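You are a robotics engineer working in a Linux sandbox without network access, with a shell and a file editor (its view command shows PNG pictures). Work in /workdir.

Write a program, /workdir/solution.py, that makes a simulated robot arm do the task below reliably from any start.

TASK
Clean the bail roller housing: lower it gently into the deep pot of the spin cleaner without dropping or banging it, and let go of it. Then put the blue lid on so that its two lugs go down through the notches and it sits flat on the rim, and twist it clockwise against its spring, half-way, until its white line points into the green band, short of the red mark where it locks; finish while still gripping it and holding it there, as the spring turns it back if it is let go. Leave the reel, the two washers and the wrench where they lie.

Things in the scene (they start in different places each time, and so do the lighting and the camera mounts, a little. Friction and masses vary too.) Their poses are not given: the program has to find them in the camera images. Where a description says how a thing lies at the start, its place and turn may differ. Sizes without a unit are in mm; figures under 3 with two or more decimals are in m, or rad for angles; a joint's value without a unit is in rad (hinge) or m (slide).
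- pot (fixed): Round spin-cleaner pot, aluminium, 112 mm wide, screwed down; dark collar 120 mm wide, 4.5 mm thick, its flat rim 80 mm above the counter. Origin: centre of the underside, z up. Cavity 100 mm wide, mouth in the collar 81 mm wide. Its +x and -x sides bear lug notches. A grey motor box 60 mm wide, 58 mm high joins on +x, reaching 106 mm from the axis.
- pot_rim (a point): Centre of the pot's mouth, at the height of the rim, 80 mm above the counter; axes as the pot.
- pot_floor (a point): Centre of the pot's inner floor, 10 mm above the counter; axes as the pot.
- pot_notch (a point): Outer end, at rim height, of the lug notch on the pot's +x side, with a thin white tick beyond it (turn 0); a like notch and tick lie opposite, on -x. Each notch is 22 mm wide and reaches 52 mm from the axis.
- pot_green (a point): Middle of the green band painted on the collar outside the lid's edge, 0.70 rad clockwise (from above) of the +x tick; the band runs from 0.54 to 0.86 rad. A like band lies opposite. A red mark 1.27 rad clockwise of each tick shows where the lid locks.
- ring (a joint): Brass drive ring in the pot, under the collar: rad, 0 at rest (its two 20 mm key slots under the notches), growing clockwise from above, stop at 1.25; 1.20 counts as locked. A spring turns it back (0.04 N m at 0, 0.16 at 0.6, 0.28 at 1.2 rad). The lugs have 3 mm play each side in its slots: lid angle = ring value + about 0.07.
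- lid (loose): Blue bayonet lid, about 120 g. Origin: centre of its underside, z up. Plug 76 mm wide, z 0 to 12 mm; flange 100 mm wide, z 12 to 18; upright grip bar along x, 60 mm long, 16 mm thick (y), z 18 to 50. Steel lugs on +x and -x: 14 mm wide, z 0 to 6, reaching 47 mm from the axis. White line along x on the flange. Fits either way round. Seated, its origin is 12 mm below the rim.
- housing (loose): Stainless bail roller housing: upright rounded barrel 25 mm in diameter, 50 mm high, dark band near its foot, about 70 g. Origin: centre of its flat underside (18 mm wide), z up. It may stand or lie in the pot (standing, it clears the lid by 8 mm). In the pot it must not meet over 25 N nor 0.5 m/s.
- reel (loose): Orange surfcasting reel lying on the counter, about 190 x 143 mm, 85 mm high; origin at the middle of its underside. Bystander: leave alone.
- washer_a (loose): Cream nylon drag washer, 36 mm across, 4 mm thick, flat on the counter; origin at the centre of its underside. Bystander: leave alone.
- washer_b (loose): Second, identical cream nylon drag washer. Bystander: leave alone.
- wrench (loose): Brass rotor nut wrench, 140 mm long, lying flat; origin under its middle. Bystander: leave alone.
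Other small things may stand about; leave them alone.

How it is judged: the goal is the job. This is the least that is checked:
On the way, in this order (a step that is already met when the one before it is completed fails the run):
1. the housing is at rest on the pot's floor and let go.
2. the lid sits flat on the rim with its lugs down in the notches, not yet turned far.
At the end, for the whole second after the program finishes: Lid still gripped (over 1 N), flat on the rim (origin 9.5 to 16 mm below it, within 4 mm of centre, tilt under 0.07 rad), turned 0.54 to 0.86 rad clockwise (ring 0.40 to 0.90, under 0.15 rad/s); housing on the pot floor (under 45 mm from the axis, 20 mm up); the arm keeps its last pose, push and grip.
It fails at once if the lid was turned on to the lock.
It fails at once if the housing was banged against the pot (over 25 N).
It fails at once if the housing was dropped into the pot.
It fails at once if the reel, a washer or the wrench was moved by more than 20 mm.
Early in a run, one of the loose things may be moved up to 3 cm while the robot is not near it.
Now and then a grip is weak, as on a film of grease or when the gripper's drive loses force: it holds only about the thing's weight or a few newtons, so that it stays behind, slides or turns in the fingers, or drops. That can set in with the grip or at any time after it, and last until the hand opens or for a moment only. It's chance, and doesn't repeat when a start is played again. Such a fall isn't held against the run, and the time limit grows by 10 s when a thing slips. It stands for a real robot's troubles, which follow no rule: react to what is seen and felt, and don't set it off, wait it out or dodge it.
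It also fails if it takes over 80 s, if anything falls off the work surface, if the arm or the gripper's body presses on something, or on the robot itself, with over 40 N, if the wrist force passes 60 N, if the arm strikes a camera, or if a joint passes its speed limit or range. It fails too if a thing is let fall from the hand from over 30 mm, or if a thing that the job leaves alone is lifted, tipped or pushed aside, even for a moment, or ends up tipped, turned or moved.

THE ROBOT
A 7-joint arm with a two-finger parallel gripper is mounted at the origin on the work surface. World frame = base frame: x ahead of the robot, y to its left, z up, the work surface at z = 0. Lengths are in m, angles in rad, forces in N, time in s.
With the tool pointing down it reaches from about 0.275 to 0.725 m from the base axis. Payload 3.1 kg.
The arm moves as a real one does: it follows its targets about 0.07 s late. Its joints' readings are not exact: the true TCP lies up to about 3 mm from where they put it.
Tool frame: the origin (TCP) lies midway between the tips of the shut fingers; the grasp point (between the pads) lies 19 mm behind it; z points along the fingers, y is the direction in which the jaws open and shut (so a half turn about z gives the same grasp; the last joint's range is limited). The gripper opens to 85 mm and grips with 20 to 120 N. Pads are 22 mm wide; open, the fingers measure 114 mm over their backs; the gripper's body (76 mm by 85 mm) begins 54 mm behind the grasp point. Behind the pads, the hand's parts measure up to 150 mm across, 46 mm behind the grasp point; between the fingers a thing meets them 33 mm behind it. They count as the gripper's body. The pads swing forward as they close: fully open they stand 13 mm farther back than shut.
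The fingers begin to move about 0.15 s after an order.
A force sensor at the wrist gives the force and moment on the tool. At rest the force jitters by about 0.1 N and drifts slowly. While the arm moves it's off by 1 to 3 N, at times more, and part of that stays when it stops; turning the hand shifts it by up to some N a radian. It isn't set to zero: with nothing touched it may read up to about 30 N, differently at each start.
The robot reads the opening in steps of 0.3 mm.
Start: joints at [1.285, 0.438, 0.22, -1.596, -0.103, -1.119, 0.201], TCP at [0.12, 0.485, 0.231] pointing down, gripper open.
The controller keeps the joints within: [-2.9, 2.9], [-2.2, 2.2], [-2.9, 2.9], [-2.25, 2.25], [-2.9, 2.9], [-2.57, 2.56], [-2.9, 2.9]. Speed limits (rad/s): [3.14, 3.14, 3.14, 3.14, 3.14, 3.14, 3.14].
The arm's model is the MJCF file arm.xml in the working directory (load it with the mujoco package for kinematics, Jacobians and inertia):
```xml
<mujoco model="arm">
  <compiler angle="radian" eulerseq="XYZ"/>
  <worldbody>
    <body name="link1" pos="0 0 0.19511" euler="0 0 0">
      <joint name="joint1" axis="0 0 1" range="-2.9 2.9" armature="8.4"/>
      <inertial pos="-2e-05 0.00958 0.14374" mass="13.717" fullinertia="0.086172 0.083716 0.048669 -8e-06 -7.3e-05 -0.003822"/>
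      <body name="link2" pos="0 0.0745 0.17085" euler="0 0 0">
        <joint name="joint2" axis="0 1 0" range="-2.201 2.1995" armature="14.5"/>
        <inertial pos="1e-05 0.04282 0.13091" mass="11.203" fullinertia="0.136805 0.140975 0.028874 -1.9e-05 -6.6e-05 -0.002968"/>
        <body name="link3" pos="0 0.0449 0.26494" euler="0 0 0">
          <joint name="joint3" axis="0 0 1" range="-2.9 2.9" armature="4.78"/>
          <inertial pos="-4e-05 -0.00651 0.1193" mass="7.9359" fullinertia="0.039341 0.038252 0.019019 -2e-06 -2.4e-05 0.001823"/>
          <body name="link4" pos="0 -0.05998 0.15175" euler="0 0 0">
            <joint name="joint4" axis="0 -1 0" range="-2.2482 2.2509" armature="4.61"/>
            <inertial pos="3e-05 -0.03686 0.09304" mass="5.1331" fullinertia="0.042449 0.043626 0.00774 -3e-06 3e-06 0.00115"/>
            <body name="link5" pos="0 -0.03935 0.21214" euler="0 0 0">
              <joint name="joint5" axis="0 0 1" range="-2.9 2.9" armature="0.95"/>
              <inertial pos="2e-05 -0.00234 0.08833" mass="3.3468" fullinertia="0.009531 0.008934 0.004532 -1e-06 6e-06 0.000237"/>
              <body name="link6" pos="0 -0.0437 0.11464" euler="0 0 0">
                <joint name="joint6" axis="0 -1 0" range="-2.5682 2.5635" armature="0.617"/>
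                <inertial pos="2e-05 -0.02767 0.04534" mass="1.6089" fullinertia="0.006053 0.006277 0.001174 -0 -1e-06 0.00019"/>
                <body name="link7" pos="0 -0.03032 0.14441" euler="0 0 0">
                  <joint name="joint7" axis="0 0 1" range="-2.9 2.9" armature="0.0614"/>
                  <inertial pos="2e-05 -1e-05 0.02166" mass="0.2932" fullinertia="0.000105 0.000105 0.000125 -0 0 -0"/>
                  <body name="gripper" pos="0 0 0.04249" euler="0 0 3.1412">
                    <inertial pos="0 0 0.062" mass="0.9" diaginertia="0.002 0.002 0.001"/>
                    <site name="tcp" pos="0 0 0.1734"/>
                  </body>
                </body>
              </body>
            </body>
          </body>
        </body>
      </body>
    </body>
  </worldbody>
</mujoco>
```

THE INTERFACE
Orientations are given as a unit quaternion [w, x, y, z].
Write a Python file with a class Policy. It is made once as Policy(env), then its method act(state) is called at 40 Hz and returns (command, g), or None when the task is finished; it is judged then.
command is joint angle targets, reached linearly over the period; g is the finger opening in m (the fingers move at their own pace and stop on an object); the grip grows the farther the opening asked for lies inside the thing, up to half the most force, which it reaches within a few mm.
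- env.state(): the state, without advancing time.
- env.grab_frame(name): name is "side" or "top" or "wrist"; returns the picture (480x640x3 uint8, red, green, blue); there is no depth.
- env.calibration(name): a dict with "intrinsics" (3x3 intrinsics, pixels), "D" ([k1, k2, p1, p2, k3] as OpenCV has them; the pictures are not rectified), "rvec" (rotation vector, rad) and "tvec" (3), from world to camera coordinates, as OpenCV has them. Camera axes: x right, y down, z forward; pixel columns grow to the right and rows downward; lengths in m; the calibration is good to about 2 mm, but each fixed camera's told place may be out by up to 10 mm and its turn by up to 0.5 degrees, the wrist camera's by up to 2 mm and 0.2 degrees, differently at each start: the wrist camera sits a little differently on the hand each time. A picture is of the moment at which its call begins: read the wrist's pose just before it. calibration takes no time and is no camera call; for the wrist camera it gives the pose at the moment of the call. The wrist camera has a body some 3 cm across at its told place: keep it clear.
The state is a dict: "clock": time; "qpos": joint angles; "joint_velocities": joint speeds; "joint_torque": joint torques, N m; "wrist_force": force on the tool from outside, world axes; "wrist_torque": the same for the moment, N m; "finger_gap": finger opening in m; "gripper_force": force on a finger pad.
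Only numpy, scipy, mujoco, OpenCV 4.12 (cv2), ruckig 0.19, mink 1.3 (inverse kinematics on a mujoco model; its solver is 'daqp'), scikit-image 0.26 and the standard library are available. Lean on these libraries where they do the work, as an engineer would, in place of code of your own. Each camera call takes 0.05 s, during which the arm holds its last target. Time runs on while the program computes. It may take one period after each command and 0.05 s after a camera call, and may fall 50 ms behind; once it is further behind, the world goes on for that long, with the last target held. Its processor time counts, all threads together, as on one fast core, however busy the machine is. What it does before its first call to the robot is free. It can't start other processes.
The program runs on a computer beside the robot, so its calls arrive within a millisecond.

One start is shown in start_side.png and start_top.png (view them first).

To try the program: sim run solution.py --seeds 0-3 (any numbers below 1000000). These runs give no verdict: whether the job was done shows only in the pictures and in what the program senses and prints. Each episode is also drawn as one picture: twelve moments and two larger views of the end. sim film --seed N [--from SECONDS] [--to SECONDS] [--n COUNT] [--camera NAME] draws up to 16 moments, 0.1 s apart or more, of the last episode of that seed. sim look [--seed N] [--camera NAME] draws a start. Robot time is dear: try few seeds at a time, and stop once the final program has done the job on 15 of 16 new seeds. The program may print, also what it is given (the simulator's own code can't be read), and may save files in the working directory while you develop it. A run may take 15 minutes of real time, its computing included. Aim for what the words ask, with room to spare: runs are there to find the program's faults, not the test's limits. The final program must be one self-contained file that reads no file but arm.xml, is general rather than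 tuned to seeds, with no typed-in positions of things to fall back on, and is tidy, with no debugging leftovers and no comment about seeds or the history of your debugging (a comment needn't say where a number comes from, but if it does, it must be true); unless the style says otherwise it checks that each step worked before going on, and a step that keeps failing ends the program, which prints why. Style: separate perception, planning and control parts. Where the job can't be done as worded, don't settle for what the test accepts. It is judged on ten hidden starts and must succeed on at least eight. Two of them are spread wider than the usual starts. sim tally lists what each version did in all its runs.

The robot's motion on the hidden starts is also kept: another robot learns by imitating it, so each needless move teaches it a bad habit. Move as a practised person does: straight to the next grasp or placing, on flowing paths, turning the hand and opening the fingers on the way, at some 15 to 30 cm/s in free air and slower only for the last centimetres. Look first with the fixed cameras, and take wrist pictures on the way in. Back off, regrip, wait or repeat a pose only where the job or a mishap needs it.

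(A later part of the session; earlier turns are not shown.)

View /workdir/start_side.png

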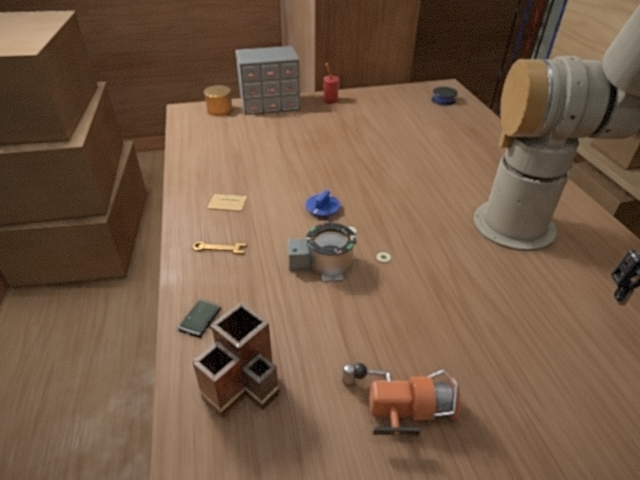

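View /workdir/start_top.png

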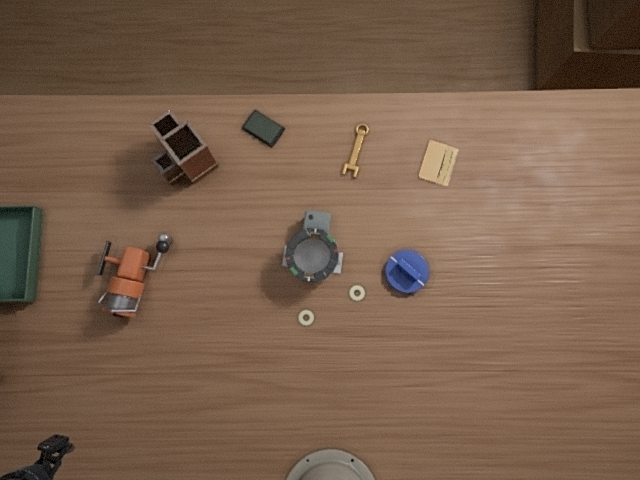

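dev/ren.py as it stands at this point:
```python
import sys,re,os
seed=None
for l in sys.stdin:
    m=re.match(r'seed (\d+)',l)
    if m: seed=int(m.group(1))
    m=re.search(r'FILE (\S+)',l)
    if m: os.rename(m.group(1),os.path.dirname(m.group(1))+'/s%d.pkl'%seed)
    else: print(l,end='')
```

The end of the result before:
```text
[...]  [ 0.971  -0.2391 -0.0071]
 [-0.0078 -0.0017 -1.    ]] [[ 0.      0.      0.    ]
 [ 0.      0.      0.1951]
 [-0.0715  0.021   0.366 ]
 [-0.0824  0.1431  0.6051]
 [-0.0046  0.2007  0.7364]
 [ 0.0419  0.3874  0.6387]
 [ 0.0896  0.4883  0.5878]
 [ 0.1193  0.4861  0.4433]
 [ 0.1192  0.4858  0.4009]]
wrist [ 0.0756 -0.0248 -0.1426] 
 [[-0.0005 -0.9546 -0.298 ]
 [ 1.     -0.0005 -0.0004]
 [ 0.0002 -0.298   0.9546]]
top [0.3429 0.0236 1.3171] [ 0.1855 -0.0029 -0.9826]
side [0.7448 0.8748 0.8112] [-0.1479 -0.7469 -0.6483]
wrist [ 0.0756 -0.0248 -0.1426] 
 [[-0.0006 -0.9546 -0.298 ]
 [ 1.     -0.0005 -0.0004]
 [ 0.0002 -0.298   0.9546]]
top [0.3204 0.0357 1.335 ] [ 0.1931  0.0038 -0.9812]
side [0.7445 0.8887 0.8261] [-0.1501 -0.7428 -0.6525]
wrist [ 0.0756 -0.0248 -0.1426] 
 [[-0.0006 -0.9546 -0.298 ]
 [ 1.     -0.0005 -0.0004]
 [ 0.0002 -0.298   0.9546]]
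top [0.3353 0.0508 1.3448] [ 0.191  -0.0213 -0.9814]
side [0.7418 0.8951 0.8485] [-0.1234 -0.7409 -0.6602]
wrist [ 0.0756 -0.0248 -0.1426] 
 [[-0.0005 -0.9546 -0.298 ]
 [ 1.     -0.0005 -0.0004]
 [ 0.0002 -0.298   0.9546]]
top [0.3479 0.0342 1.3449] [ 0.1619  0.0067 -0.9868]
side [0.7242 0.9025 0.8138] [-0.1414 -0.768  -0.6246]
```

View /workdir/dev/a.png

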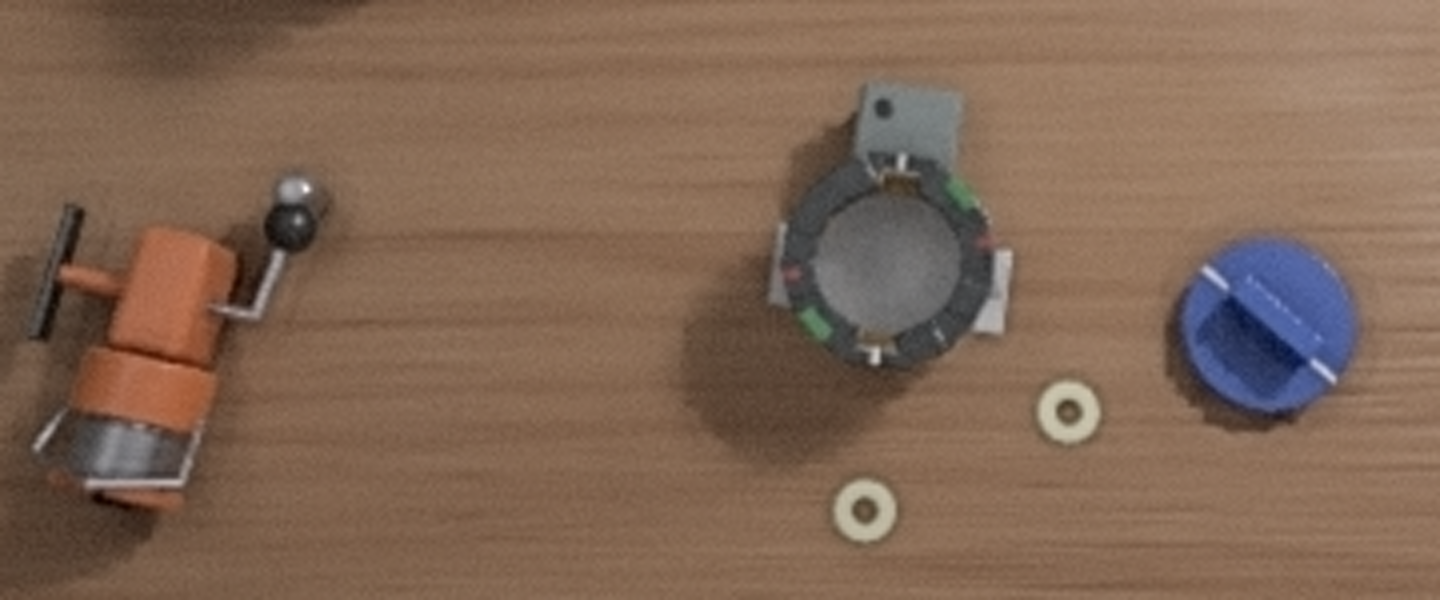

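```bash
cd /workdir; cat > dev/v.py <<'E'
import pickle,cv2,numpy as np
def proj(c,P):
    return cv2.projectPoints(P.reshape(-1,1,3),c['rvec'],c['tvec'],c['intrinsics'],c['D'])[0].reshape(P.shape[:-1]+(2,))
def warp(img,c,z,res=.002):
    xs=np.arange(.8,.2,-res);ys=np.arange(.6,-.55,-res)
    X,Y=np.meshgrid(xs,ys,indexing='ij');P=np.stack([X,Y,0*X+z],-1)
    return cv2.remap(img,proj(c,P).astype(np.float32),None,cv2.INTER_LINEAR)
rows=[]
for s in (0,4,5,6,9,17,21,22):
    D=pickle.load(open(f'dev/d0/s{s}.pkl','rb'));r=[]
    r.append(warp(*D['top'],.035)[:,:,::-1])
    for n in('top','side'):
        w=cv2.GaussianBlur(warp(*D[n],.035).astype(np.float32),(0,0),1)+4
        g=np.log(w[...,0]/w[...,2])
        r.append(cv2.cvtColor(np.clip(g/np.median(g)*170+30,0,255).astype(np.uint8),cv2.COLOR_GRAY2BGR))
    rows.append(np.hstack(r))
cv2.imwrite('dev/a.png',np.vstack(rows))
E
python dev/v.py
```

View /workdir/dev/a.png

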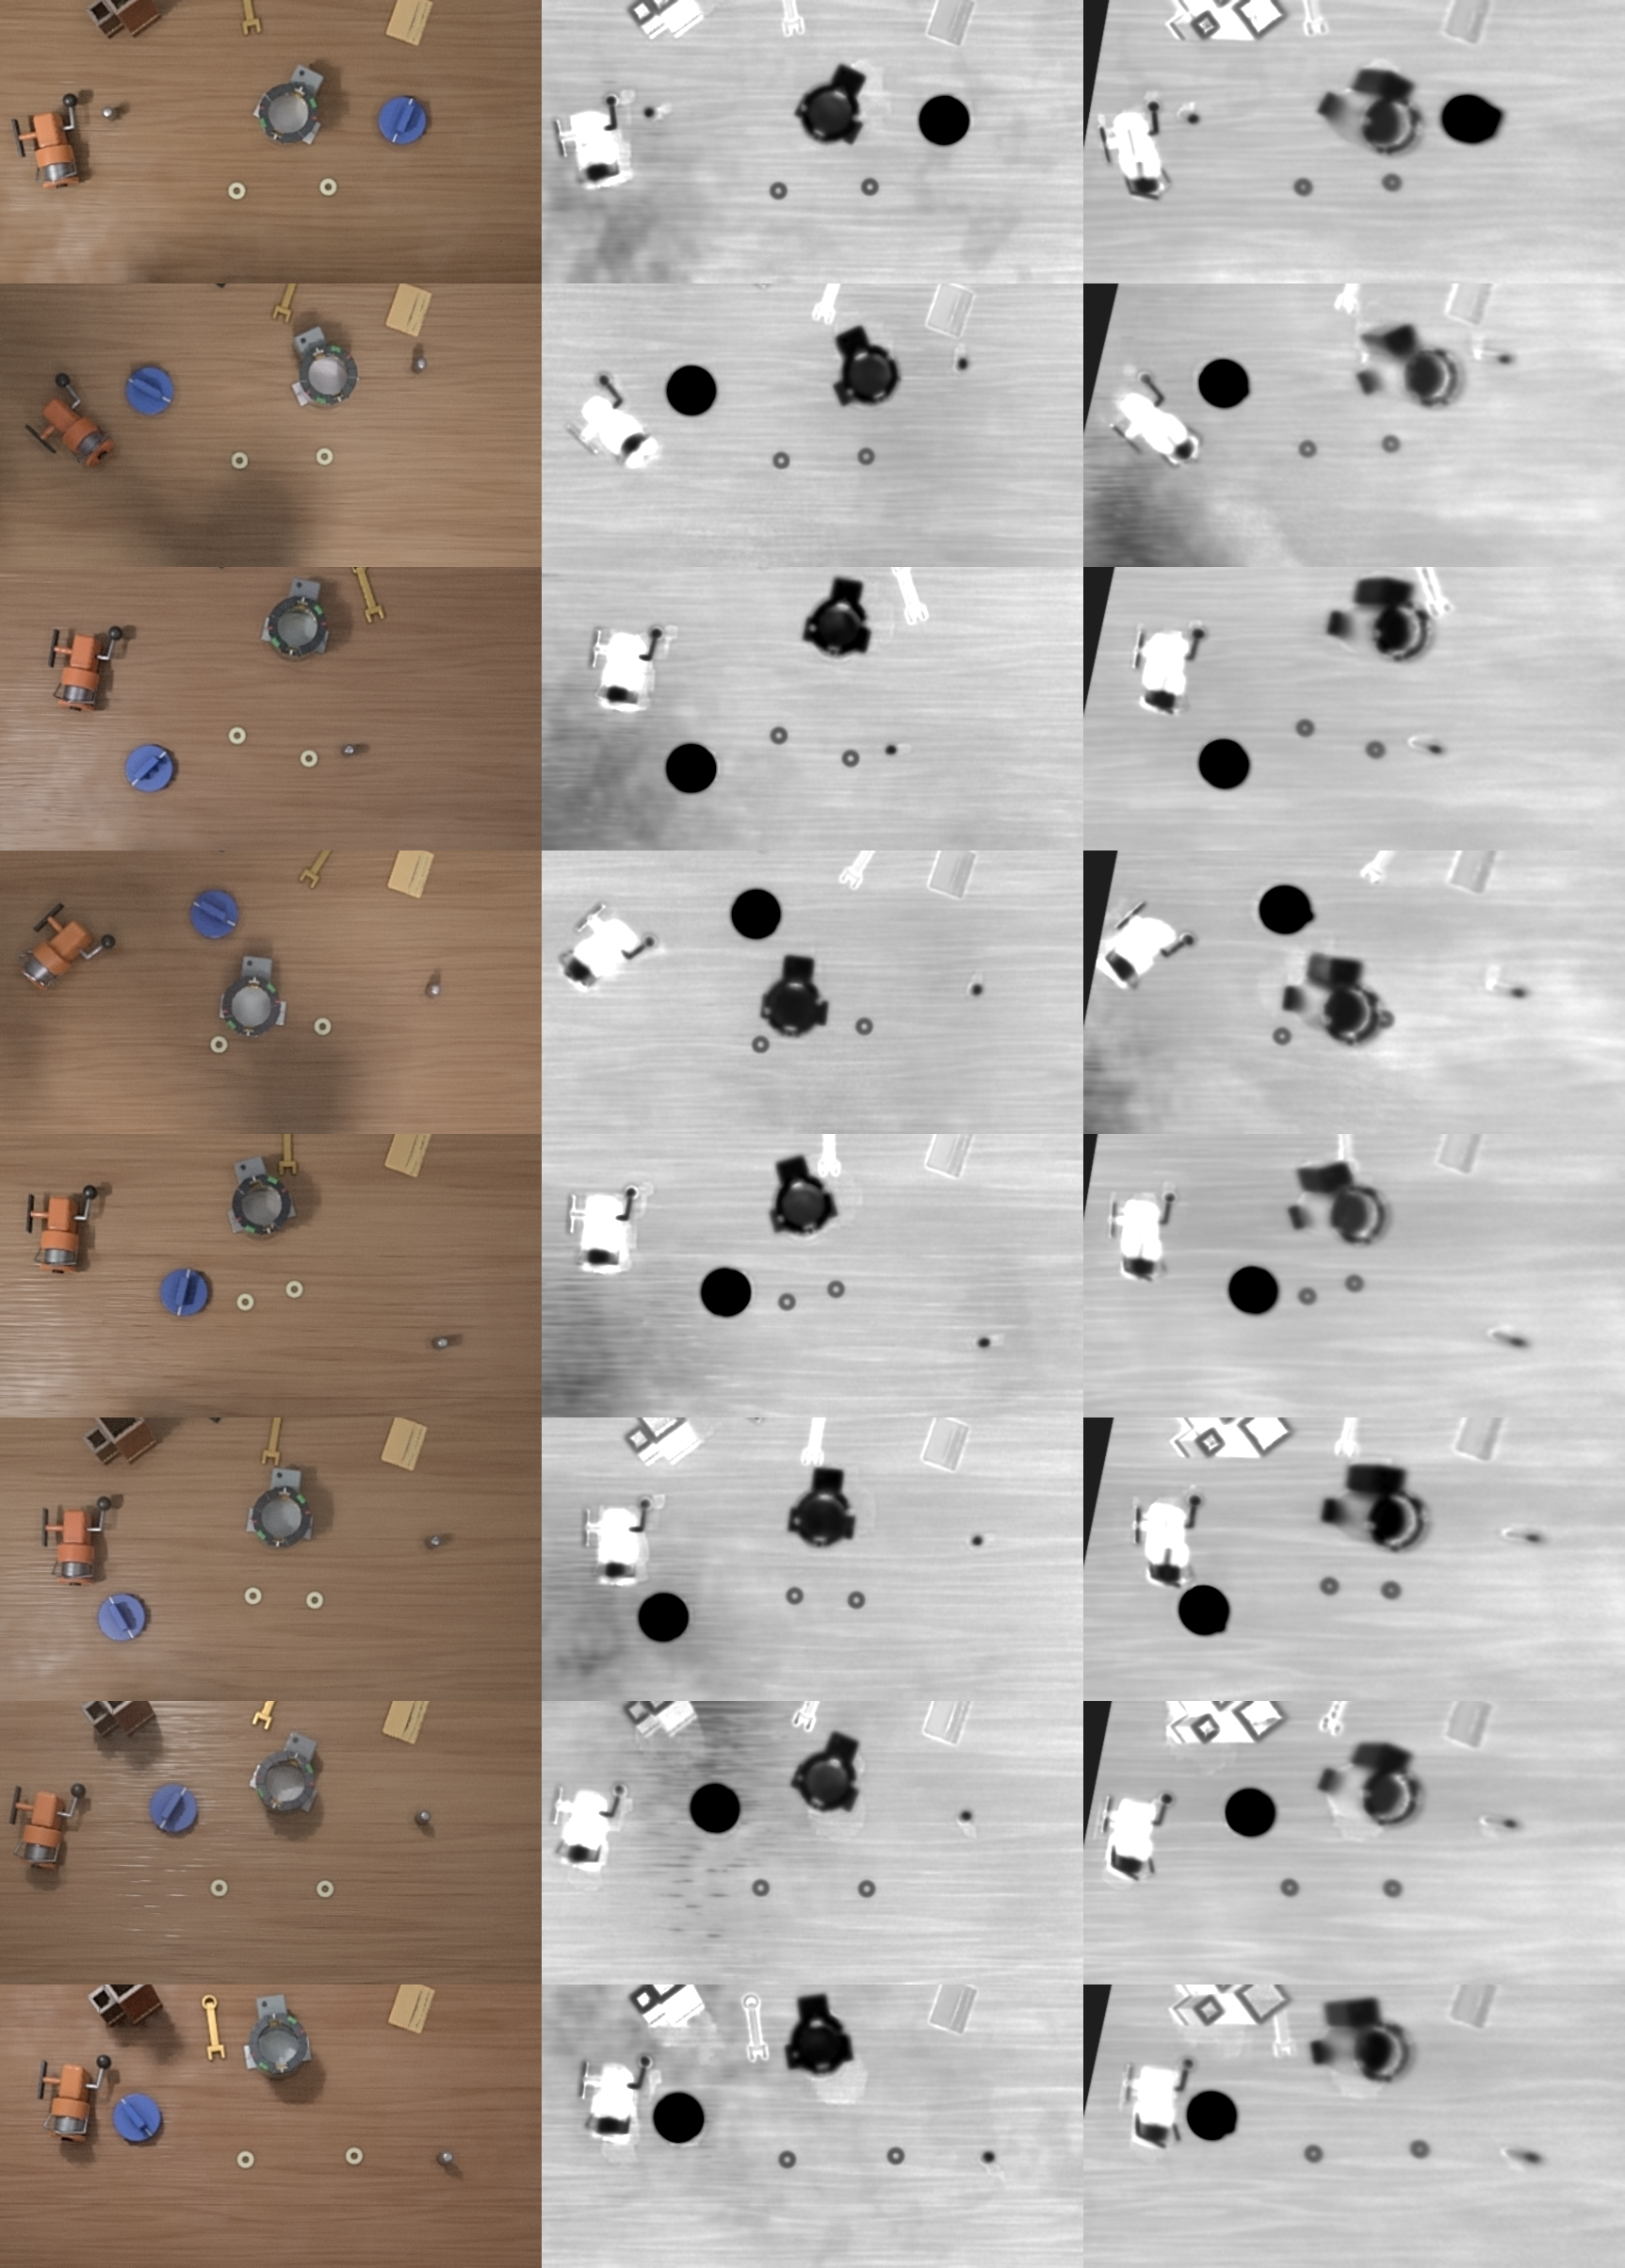

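```bash
cd /workdir; cat > dev/hook.py <<'E'

# ---- development recorder ----
import pickle as _pk, os as _os, time as _tm
_Inner = Policy
class _Env:
    def __init__(s, env, f): s.e=env; s.f=f
    def state(s): return s.e.state()
    def calibration(s,n): return s.e.calibration(n)
    def grab_frame(s,n):
        c=s.e.calibration(n); st=s.e.state(); im=s.e.grab_frame(n)
        _pk.dump(('img',n,im,c,st),s.f); return im
class Policy:
    def __init__(s, env):
        fn='/workdir/dev/log/%d_%d.pkl'%(_tm.time_ns(),_os.getpid())
        s.f=open(fn,'wb'); print('FILE',fn)
        s.p=_Inner(_Env(env,s.f))
    def act(s, st):
        r=s.p.act(st); _pk.dump(('st',st,r),s.f); s.f.flush(); return r
E
mkdir -p dev/log
cat > dev/go.sh <<'E'
#!/bin/bash
# go.sh program seeds
cd /workdir; cat $1 dev/hook.py > dev/run.py; sim run dev/run.py --seeds $2 $3 | python dev/ren.py
E
chmod +x dev/go.sh
cat > dev/lg.py <<'E'
import pickle,numpy as np,mujoco,cv2
np.set_printoptions(precision=4,suppress=True,linewidth=170)
m=mujoco.MjModel.from_xml_path('/workdir/arm.xml');d=mujoco.MjData(m)
def fk(q):
    d.qpos[:]=q;mujoco.mj_kinematics(m,d);return d.site_xpos[0].copy(),d.site_xmat[0].reshape(3,3).copy()
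def load(s,dr='log'):
    f=open(f'/workdir/dev/{dr}/s{s}.pkl','rb');I=[];S=[]
    while 1:
        try:r=pickle.load(f)
        except Exception:break
        (I if r[0]=='img' else S).append(r[1:])
    return I,S
def sheet(ims,fn,n=3,sc=1):
    ims=[cv2.resize(i,None,fx=sc,fy=sc,interpolation=cv2.INTER_AREA) for i in ims]
    while len(ims)%n: ims.append(0*ims[0])
    cv2.imwrite(fn,np.vstack([np.hstack(ims[i:i+n]) for i in range(0,len(ims),n)])[:,:,::-1])
E
cat > dev/ex.py <<'E'
import numpy as np, mujoco, mink, cv2
def back(c,uv,z):
    R=cv2.Rodrigues(c['rvec'])[0];C=-R.T@c['tvec']
    n=cv2.undistortPoints(np.array([[uv]],float),c['intrinsics'],c['D'])[0,0]
    r=R.T@np.r_[n,1];return C+r*(z-C[2])/r[2]
class Policy:
    def __init__(s,env):
        s.env=env;s.m=mujoco.MjModel.from_xml_path('arm.xml');s.c=mink.Configuration(s.m)
        s.t=mink.FrameTask('tcp','site',1.,1.);s.pt=mink.PostureTask(s.m,cost=np.array([0,0,1e-2,0,0,0,0]));s.gen=s.run();s.g=.085
    def ik(s,p):
        c,n=np.cos(p[3]),np.sin(p[3]);R=np.array([[c,n,0],[n,-c,0],[0,0,-1.]])
        s.t.set_target(mink.SE3.from_rotation_and_translation(mink.SO3.from_matrix(R),p[:3]))
        for _ in range(3): s.c.integrate_inplace(mink.solve_ik(s.c,[s.t,s.pt],1.,'daqp',damping=1e-6),1.)
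        s.q=s.c.q.copy()
    def move(s,p,T):
        a=s.p.copy();p=np.array(p,float);n=int(T*40)
        for i in range(1,n+1):
            u=i/n;s.p=a+(p-a)*(10*u**3-15*u**4+6*u**5);s.ik(s.p);yield
    def wait(s,T):
        for i in range(int(T*40)):yield
    def pic(s):
        yield from s.wait(.3);s.env.grab_frame('wrist')
    def run(s):
        s.c.update(s.st['qpos']);s.pt.set_target(s.st['qpos']);T=s.c.get_transform_frame_to_world('tcp','site');R=T.rotation().as_matrix()
        s.p=np.r_[T.translation(),np.arctan2(R[1,0],R[0,0])];s.q=s.st['qpos']
        c=s.env.calibration('top');s.env.grab_frame('top');s.env.grab_frame('wrist')
        H=back(c,(271,230),.045);P=back(c,(350,239),.08);L=back(c,(433,221),.018);print(H,P,L)
        yield from s.wait(.5)
        yield from s.move([H[0],H[1],.18,0],2.5);yield from s.pic()
        s.g=.05
        for z in (.12,.08,.06):
            yield from s.move([H[0],H[1],z,0],.7);yield from s.pic()
        yield from s.move([H[0]-.06,H[1],.06,0],.7);yield from s.pic()
        yield from s.move([H[0],H[1],.18,0],1)
        yield from s.move([P[0],P[1],.18,.4],1.2);yield from s.pic()
        for z in (.14,.10):
            yield from s.move([P[0],P[1],z,.4],.7);yield from s.pic()
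        s.g=.025;yield from s.wait(.5);yield from s.pic()
        yield from s.move([P[0],P[1],.15,.4],.7)
        s.g=.045
        yield from s.move([L[0],L[1],.15,1.5],1.4);yield from s.pic()
        for z in (.10,.06):
            yield from s.move([L[0],L[1],z,1.5],.7);yield from s.pic()
    def act(s,st):
        s.st=st
        try: next(s.gen)
        except StopIteration: return None
        return s.q,s.g
E
dev/go.sh dev/ex.py 1; cd dev; python -c "
from lg import *
I,S=load(1)
sheet([i[1] for i in I[2:]],'a.png')
for st,r in S[::12]:
    if r: print('%.2f'%st['clock'],fk(r[0])[0],(fk(st['qpos'])[0]-fk(r[0])[0])*1e3,st['wrist_force'].round(1),st['finger_gap'],((st['qpos']-r[0])*1e3).round(1))
"
```

View /workdir/dev/a.png

```text
seed 1: ran (19.0 s)
  peaks (forces smoothed over 0.04 s; joint_speed as a share of its limit): {'wrist_N': 1.47, 'joint_speed': 0.61}
  printed:
    [0.57936473 0.14429    0.045     ] [ 0.54767908 -0.03811481  0.08      ] [ 0.59849743 -0.24128376  0.018     ]
seed 1 drawn, picture: /workdir/pics/film_27_1.png
1 run
0.00 [0.1186 0.4845 0.2275] [0. 0. 0.] [  1.7 -10.7  -4.9] 0.08532400000000001 [0. 0. 0. 0. 0. 0. 0.]
0.40 [0.1186 0.4845 0.2275] [-0.1532 -0.5072 -1.6751] [  1.8 -10.7  -5.4] 0.085067 [-0.1  3.3  0.1 -0.1  0.1 -0.   0. ]
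0.70 [0.1191 0.4841 0.2274] [-0.6004  1.288  -1.0418] [  1.9 -10.3  -5.9] 0.085067 [ 0.1  6.9  0.1  8.8  2.5 -5.8 -2.1]
1.00 [0.1358 0.4718 0.2257] [-10.4396   7.0994   0.7032] [  1.3 -10.6  -4.3] 0.085067 [23.4  8.1  0.2 16.   0.  -8.  -5. ]
1.30 [0.1877 0.4335 0.2203] [-18.7254  14.6925   2.5449] [  0.4 -10.6  -3.9] 0.085067 [ 50.5   9.9   0.2  24.   -5.5 -13.6  -7.9]
1.60 [0.2729 0.3706 0.2116] [-27.2181  20.7497   3.9151] [ -0.7 -10.   -5.8] 0.085067 [ 77.1  -2.5   0.    8.9  -4.  -10.2  -6.7]
1.90 [0.3748 0.2953 0.2011] [-33.1108  20.7453   5.5102] [ -1.2 -11.5  -4.3] 0.085067 [ 79.5 -31.8  -0.2 -32.6   6.5   2.7 -10.6]
2.20 [0.471  0.2243 0.1912] [-26.9245  19.1135   4.8591] [ -1.7 -11.   -5.9] 0.085067 [ 55.5 -42.7  -0.1 -58.3   7.2  23.4 -18. ]
2.50 [0.5409 0.1727 0.184 ] [-17.0663  11.5647   3.1697] [ -2.9 -10.9  -4.9] 0.085067 [ 26.6 -35.4  -0.  -55.6   5.2  26.2 -16.3]
2.80 [0.5742 0.1481 0.1805] [-5.8444  3.406   1.4591] [ -3.9 -11.   -4.5] 0.085067 [  6.  -16.7   0.2 -27.4   2.4  15.7  -6.8]
3.10 [0.5794 0.1443 0.18  ] [-0.2562  0.3688  0.2675] [ -4.4 -10.5  -4.8] 0.085067 [ 0.  -1.8  0.4 -2.5  0.4  1.9 -0.2]
3.40 [0.5794 0.1443 0.18  ] [-0.116   0.3214  0.2045] [ -4.4 -10.5  -4.7] 0.085067 [ 0.1 -0.8  0.4 -0.7  0.2  0.4 -0. ]
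3.75 [0.5794 0.1443 0.154 ] [ 2.6296  1.1358 16.1345] [ -3.  -10.3  -3.8] 0.065792 [  1.5 -15.9   0.3  23.6   4.5 -32.7  -3.8]
4.05 [0.5794 0.1443 0.1206] [-0.9637  0.2794  3.3029] [ -4.3 -10.1  -5.7] 0.050115 [  0.6  -3.1   0.6   5.8   2.3 -12.6  -1.7]
4.35 [0.5794 0.1443 0.12  ] [-0.2969  0.2843 -0.8876] [ -4.6 -10.4  -5.1] 0.050115 [ 0.2  1.8  0.5  0.8 -0.1 -0.7  0. ]
4.70 [0.5794 0.1443 0.1123] [0.3681 0.6558 6.2327] [ -4.6 -10.7  -5. ] 0.050115 [  0.5  -8.2   0.5   5.6   3.  -11.8  -1.9]
5.00 [0.5794 0.1443 0.0841] [-0.4836 -0.0006  6.5453] [ -4.8 -10.9  -5. ] 0.050115 [ -0.2  -9.5   0.6   4.2   3.9 -14.3  -2.8]
5.30 [0.5794 0.1443 0.08  ] [-0.0706 -0.2799 -0.3772] [ -4.1 -10.4  -4.4] 0.050115 [-0.2  0.7 -0.2  0.1 -0.2  0.1  0. ]
5.65 [0.5794 0.1443 0.0791] [-0.2153 -0.3326  0.3161] [ -4.5 -10.5  -4.8] 0.050115 [-0.2 -0.3 -0.2  0.5  0.4 -1.7 -0.3]
5.95 [0.5794 0.1443 0.0661] [0.7033 0.0754 5.8227] [ -4.8 -10.4  -5.1] 0.050115 [ 0.1 -8.7 -0.2  3.   2.8 -9.1 -1.9]
6.25 [0.5794 0.1443 0.06  ] [-0.384   0.0552 -0.3768] [ -4.6 -10.4  -5. ] 0.050115 [ 0.3  0.6 -0.1 -0.1  0.1 -0.3 -0.1]
6.55 [0.5793 0.1443 0.06  ] [-0.1319  0.0679 -0.2567] [ -4.4 -10.4  -4.9] 0.050115 [ 0.3  0.5 -0.1  0.1 -0.1 -0.  -0. ]
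6.90 [0.5534 0.1443 0.06  ] [12.2707 -1.8198 -4.1732] [ -3.7 -10.5  -5.3] 0.050115 [ -6.9  31.7  -0.1  56.6   1.2 -30.  -12.8]
7.20 [0.52   0.1443 0.06  ] [ 3.3583 -4.6824 -2.1522] [ -5.5 -10.5  -5. ] 0.050115 [ -9.3  10.8  -0.3  15.8   0.8 -10.9  -5.5]
7.50 [0.5194 0.1443 0.06  ] [-0.7729 -2.049  -1.3552] [ -4.4 -10.5  -4.5] 0.050115 [-2.9  2.  -0.3 -1.2 -0.2  0.2  0. ]
7.85 [0.5241 0.1443 0.0695] [-3.6488 -0.2603 -8.2595] [-4.7 -9.9 -5.8] 0.050115 [  1.3   6.8  -0.2 -21.3  -8.6  28.2  10.7]
8.15 [0.5522 0.1443 0.1256] [-10.8274   2.8724 -20.4148] [ -4.3 -10.8  -5.1] 0.050115 [  9.8   8.2  -0.2 -61.8 -14.   68.9  18.8]
8.45 [0.5769 0.1443 0.1751] [-3.4991  3.4509 -8.2468] [ -3.5 -10.5  -4.4] 0.050115 [  7.6  -2.3  -0.4 -33.9  -6.3  36.6   8.3]
8.75 [0.5791 0.1425 0.18  ] [0.7197 3.6379 1.4755] [ -4.3 -10.4  -5. ] 0.050115 [ 6.6 -0.9 -0.3  2.7 -1.6 -0.   6.5]
9.05 [0.5717 0.1002 0.18  ] [ 2.2411 20.0919 -1.3099] [-3.4 -9.9 -5.2] 0.050115 [ 34.9  19.4   0.1  33.2  -2.4 -19.1  68.7]
9.35 [0.5575 0.0185 0.18  ] [ 3.333  24.3079 -0.2425] [ -3.8 -11.8  -4.8] 0.050115 [ 45.2  14.   -0.5  25.4  -2.4 -16.   95.5]
9.65 [ 0.5485 -0.0336  0.18  ] [0.4182 6.8141 0.0323] [ -2.7 -12.7  -4.8] 0.050115 [14.6  3.5 -1.   6.3 -1.3 -7.1 38.7]
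9.95 [ 0.5477 -0.0381  0.18  ] [-0.3654 -0.8179 -0.0716] [ -2.7 -11.   -5. ] 0.050115 [-1.   0.7 -0.3  1.1 -0.1 -2.   0.2]
10.30 [ 0.5477 -0.0381  0.1783] [-0.109  -0.9418  1.7154] [ -2.4 -11.5  -4.8] 0.050115 [-1.2 -1.9 -0.4  2.5  0.7 -4.4 -0.6]
10.60 [ 0.5477 -0.0381  0.1522] [ 0.8525  0.2324 12.0451] [ -1.8 -11.4  -5. ] 0.050115 [ -0.6 -17.   -0.5  11.4   8.1 -22.   -5. ]
10.90 [ 0.5477 -0.0381  0.14  ] [-0.7971 -0.1938 -0.5753] [ -2.4 -11.4  -5.1] 0.050115 [-0.5  0.8 -0.4 -0.4  1.  -0.7 -0.6]
11.20 [ 0.5477 -0.0381  0.14  ] [-0.368  -0.3297 -0.3842] [ -2.5 -11.4  -4.9] 0.050115 [-0.4  0.6 -0.4 -0.2  0.4 -0.  -0.1]
11.55 [ 0.5477 -0.0381  0.1227] [ 1.7658 -0.1086 10.7274] [ -2.6 -11.6  -3.9] 0.050115 [  0.  -15.    0.2  10.4   4.8 -19.7  -3.9]
11.85 [ 0.5477 -0.0381  0.1004] [-0.9283  0.384   1.6903] [ -2.9 -11.7  -5. ] 0.050115 [ 0.3 -2.5  0.3  1.8  2.1 -6.9 -1.7]
12.15 [ 0.5477 -0.0381  0.1   ] [-0.332   0.3319 -0.7197] [ -2.6 -11.6  -5. ] 0.050115 [ 0.3  1.2  0.2 -0.1 -0.1  0.   0. ]
12.50 [ 0.5477 -0.0381  0.1   ] [-0.2482  0.3172 -0.63  ] [ -2.5 -11.5  -4.8] 0.044204 [ 0.4  1.1  0.2 -0.  -0.2  0.   0. ]
12.80 [ 0.5477 -0.0381  0.1   ] [-0.2717  0.3536 -0.662 ] [ -2.5 -11.5  -4.6] 0.024929 [ 0.4  1.2  0.3 -0.1 -0.1  0.   0. ]
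13.10 [ 0.5477 -0.0381  0.1   ] [-0.2749  0.3564 -0.6903] [ -2.6 -11.5  -4.6] 0.024929 [ 0.4  1.2  0.3 -0.1 -0.1  0.1  0. ]
13.45 [ 0.5477 -0.0381  0.1217] [ -2.4888  -0.619  -13.359 ] [ -3.3 -12.1  -5.7] 0.024929 [ -0.1  17.7   0.3 -16.3 -10.8  27.8   6.9]
13.75 [ 0.5477 -0.0381  0.1495] [ 1.0266 -0.5318 -2.2451] [ -2.2 -11.5  -4.1] 0.024929 [-0.5  2.1  0.1 -4.8 -3.3 10.4  2.4]
14.05 [ 0.5493 -0.0446  0.15  ] [-1.2201  6.1485  0.9713] [ -2.7 -11.6  -4.8] 0.030840000000000003 [10.8 -5.7  0.2 -7.8  0.2  3.4 33.8]
14.35 [ 0.5617 -0.094   0.15  ] [-4.0316 24.8545  2.9867] [ -1.8 -11.1  -4.6] 0.044975 [ 39.7 -23.1   0.5 -34.5   4.5  16.3 139.3]
14.65 [ 0.5814 -0.173   0.15  ] [-4.8828 28.7404  2.4322] [  0.6 -11.9  -4.8] 0.044975 [ 38.4 -33.5   0.3 -58.2   8.2  28.6 167.8]
14.95 [ 0.5957 -0.2301  0.15  ] [-1.6484 15.7823  1.5111] [  1.8 -11.8  -5.3] 0.044975 [ 17.2 -21.9   0.3 -39.1   7.   20.1  87.7]
15.25 [ 0.5985 -0.2413  0.15  ] [1.5299 3.6044 1.0415] [  2.7 -10.2  -5.2] 0.044975 [ 3.3 -2.6  0.5 -0.9  4.4  0.8  2.9]
15.55 [ 0.5985 -0.2413  0.15  ] [0.5758 1.5211 0.4542] [  2.5 -10.2  -5.1] 0.044975 [ 1.4 -1.2  0.6 -0.6  1.1  0.1 -0. ]
15.90 [ 0.5985 -0.2413  0.1283] [ 2.2362 -0.7973 13.9014] [  3.  -10.4  -4.2] 0.044975 [  0.8 -12.8   0.4  19.4   3.3 -26.6  -5.1]
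16.20 [ 0.5985 -0.2413  0.1005] [-1.0179  0.718   1.9869] [  2.1 -10.   -5.5] 0.044975 [-0.  -2.   0.7  3.   1.6 -8.8 -1.7]
16.50 [ 0.5985 -0.2413  0.1   ] [-0.5295 -0.0592 -0.9281] [  2.3 -10.2  -5.2] 0.044975 [-0.2  1.5 -0.1  0.1 -0.1 -0.4 -0.2]
16.85 [ 0.5985 -0.2413  0.0923] [ 0.7733 -0.35    6.6091] [  2.3 -10.   -4.8] 0.044975 [  0.2  -8.   -0.2   5.5   2.4 -10.7  -1.5]
17.15 [ 0.5985 -0.2413  0.0641] [-0.5453  0.2201  6.3618] [ 2.8 -9.7 -5.4] 0.044975 [  0.2  -8.7  -0.1   3.3   3.1 -12.9  -2. ]
17.45 [ 0.5985 -0.2413  0.06  ] [-0.1712 -0.1219 -0.3911] [  2.8 -10.2  -4.4] 0.044975 [-0.1  0.7 -0.1  0.1 -0.2  0.1  0. ]
```

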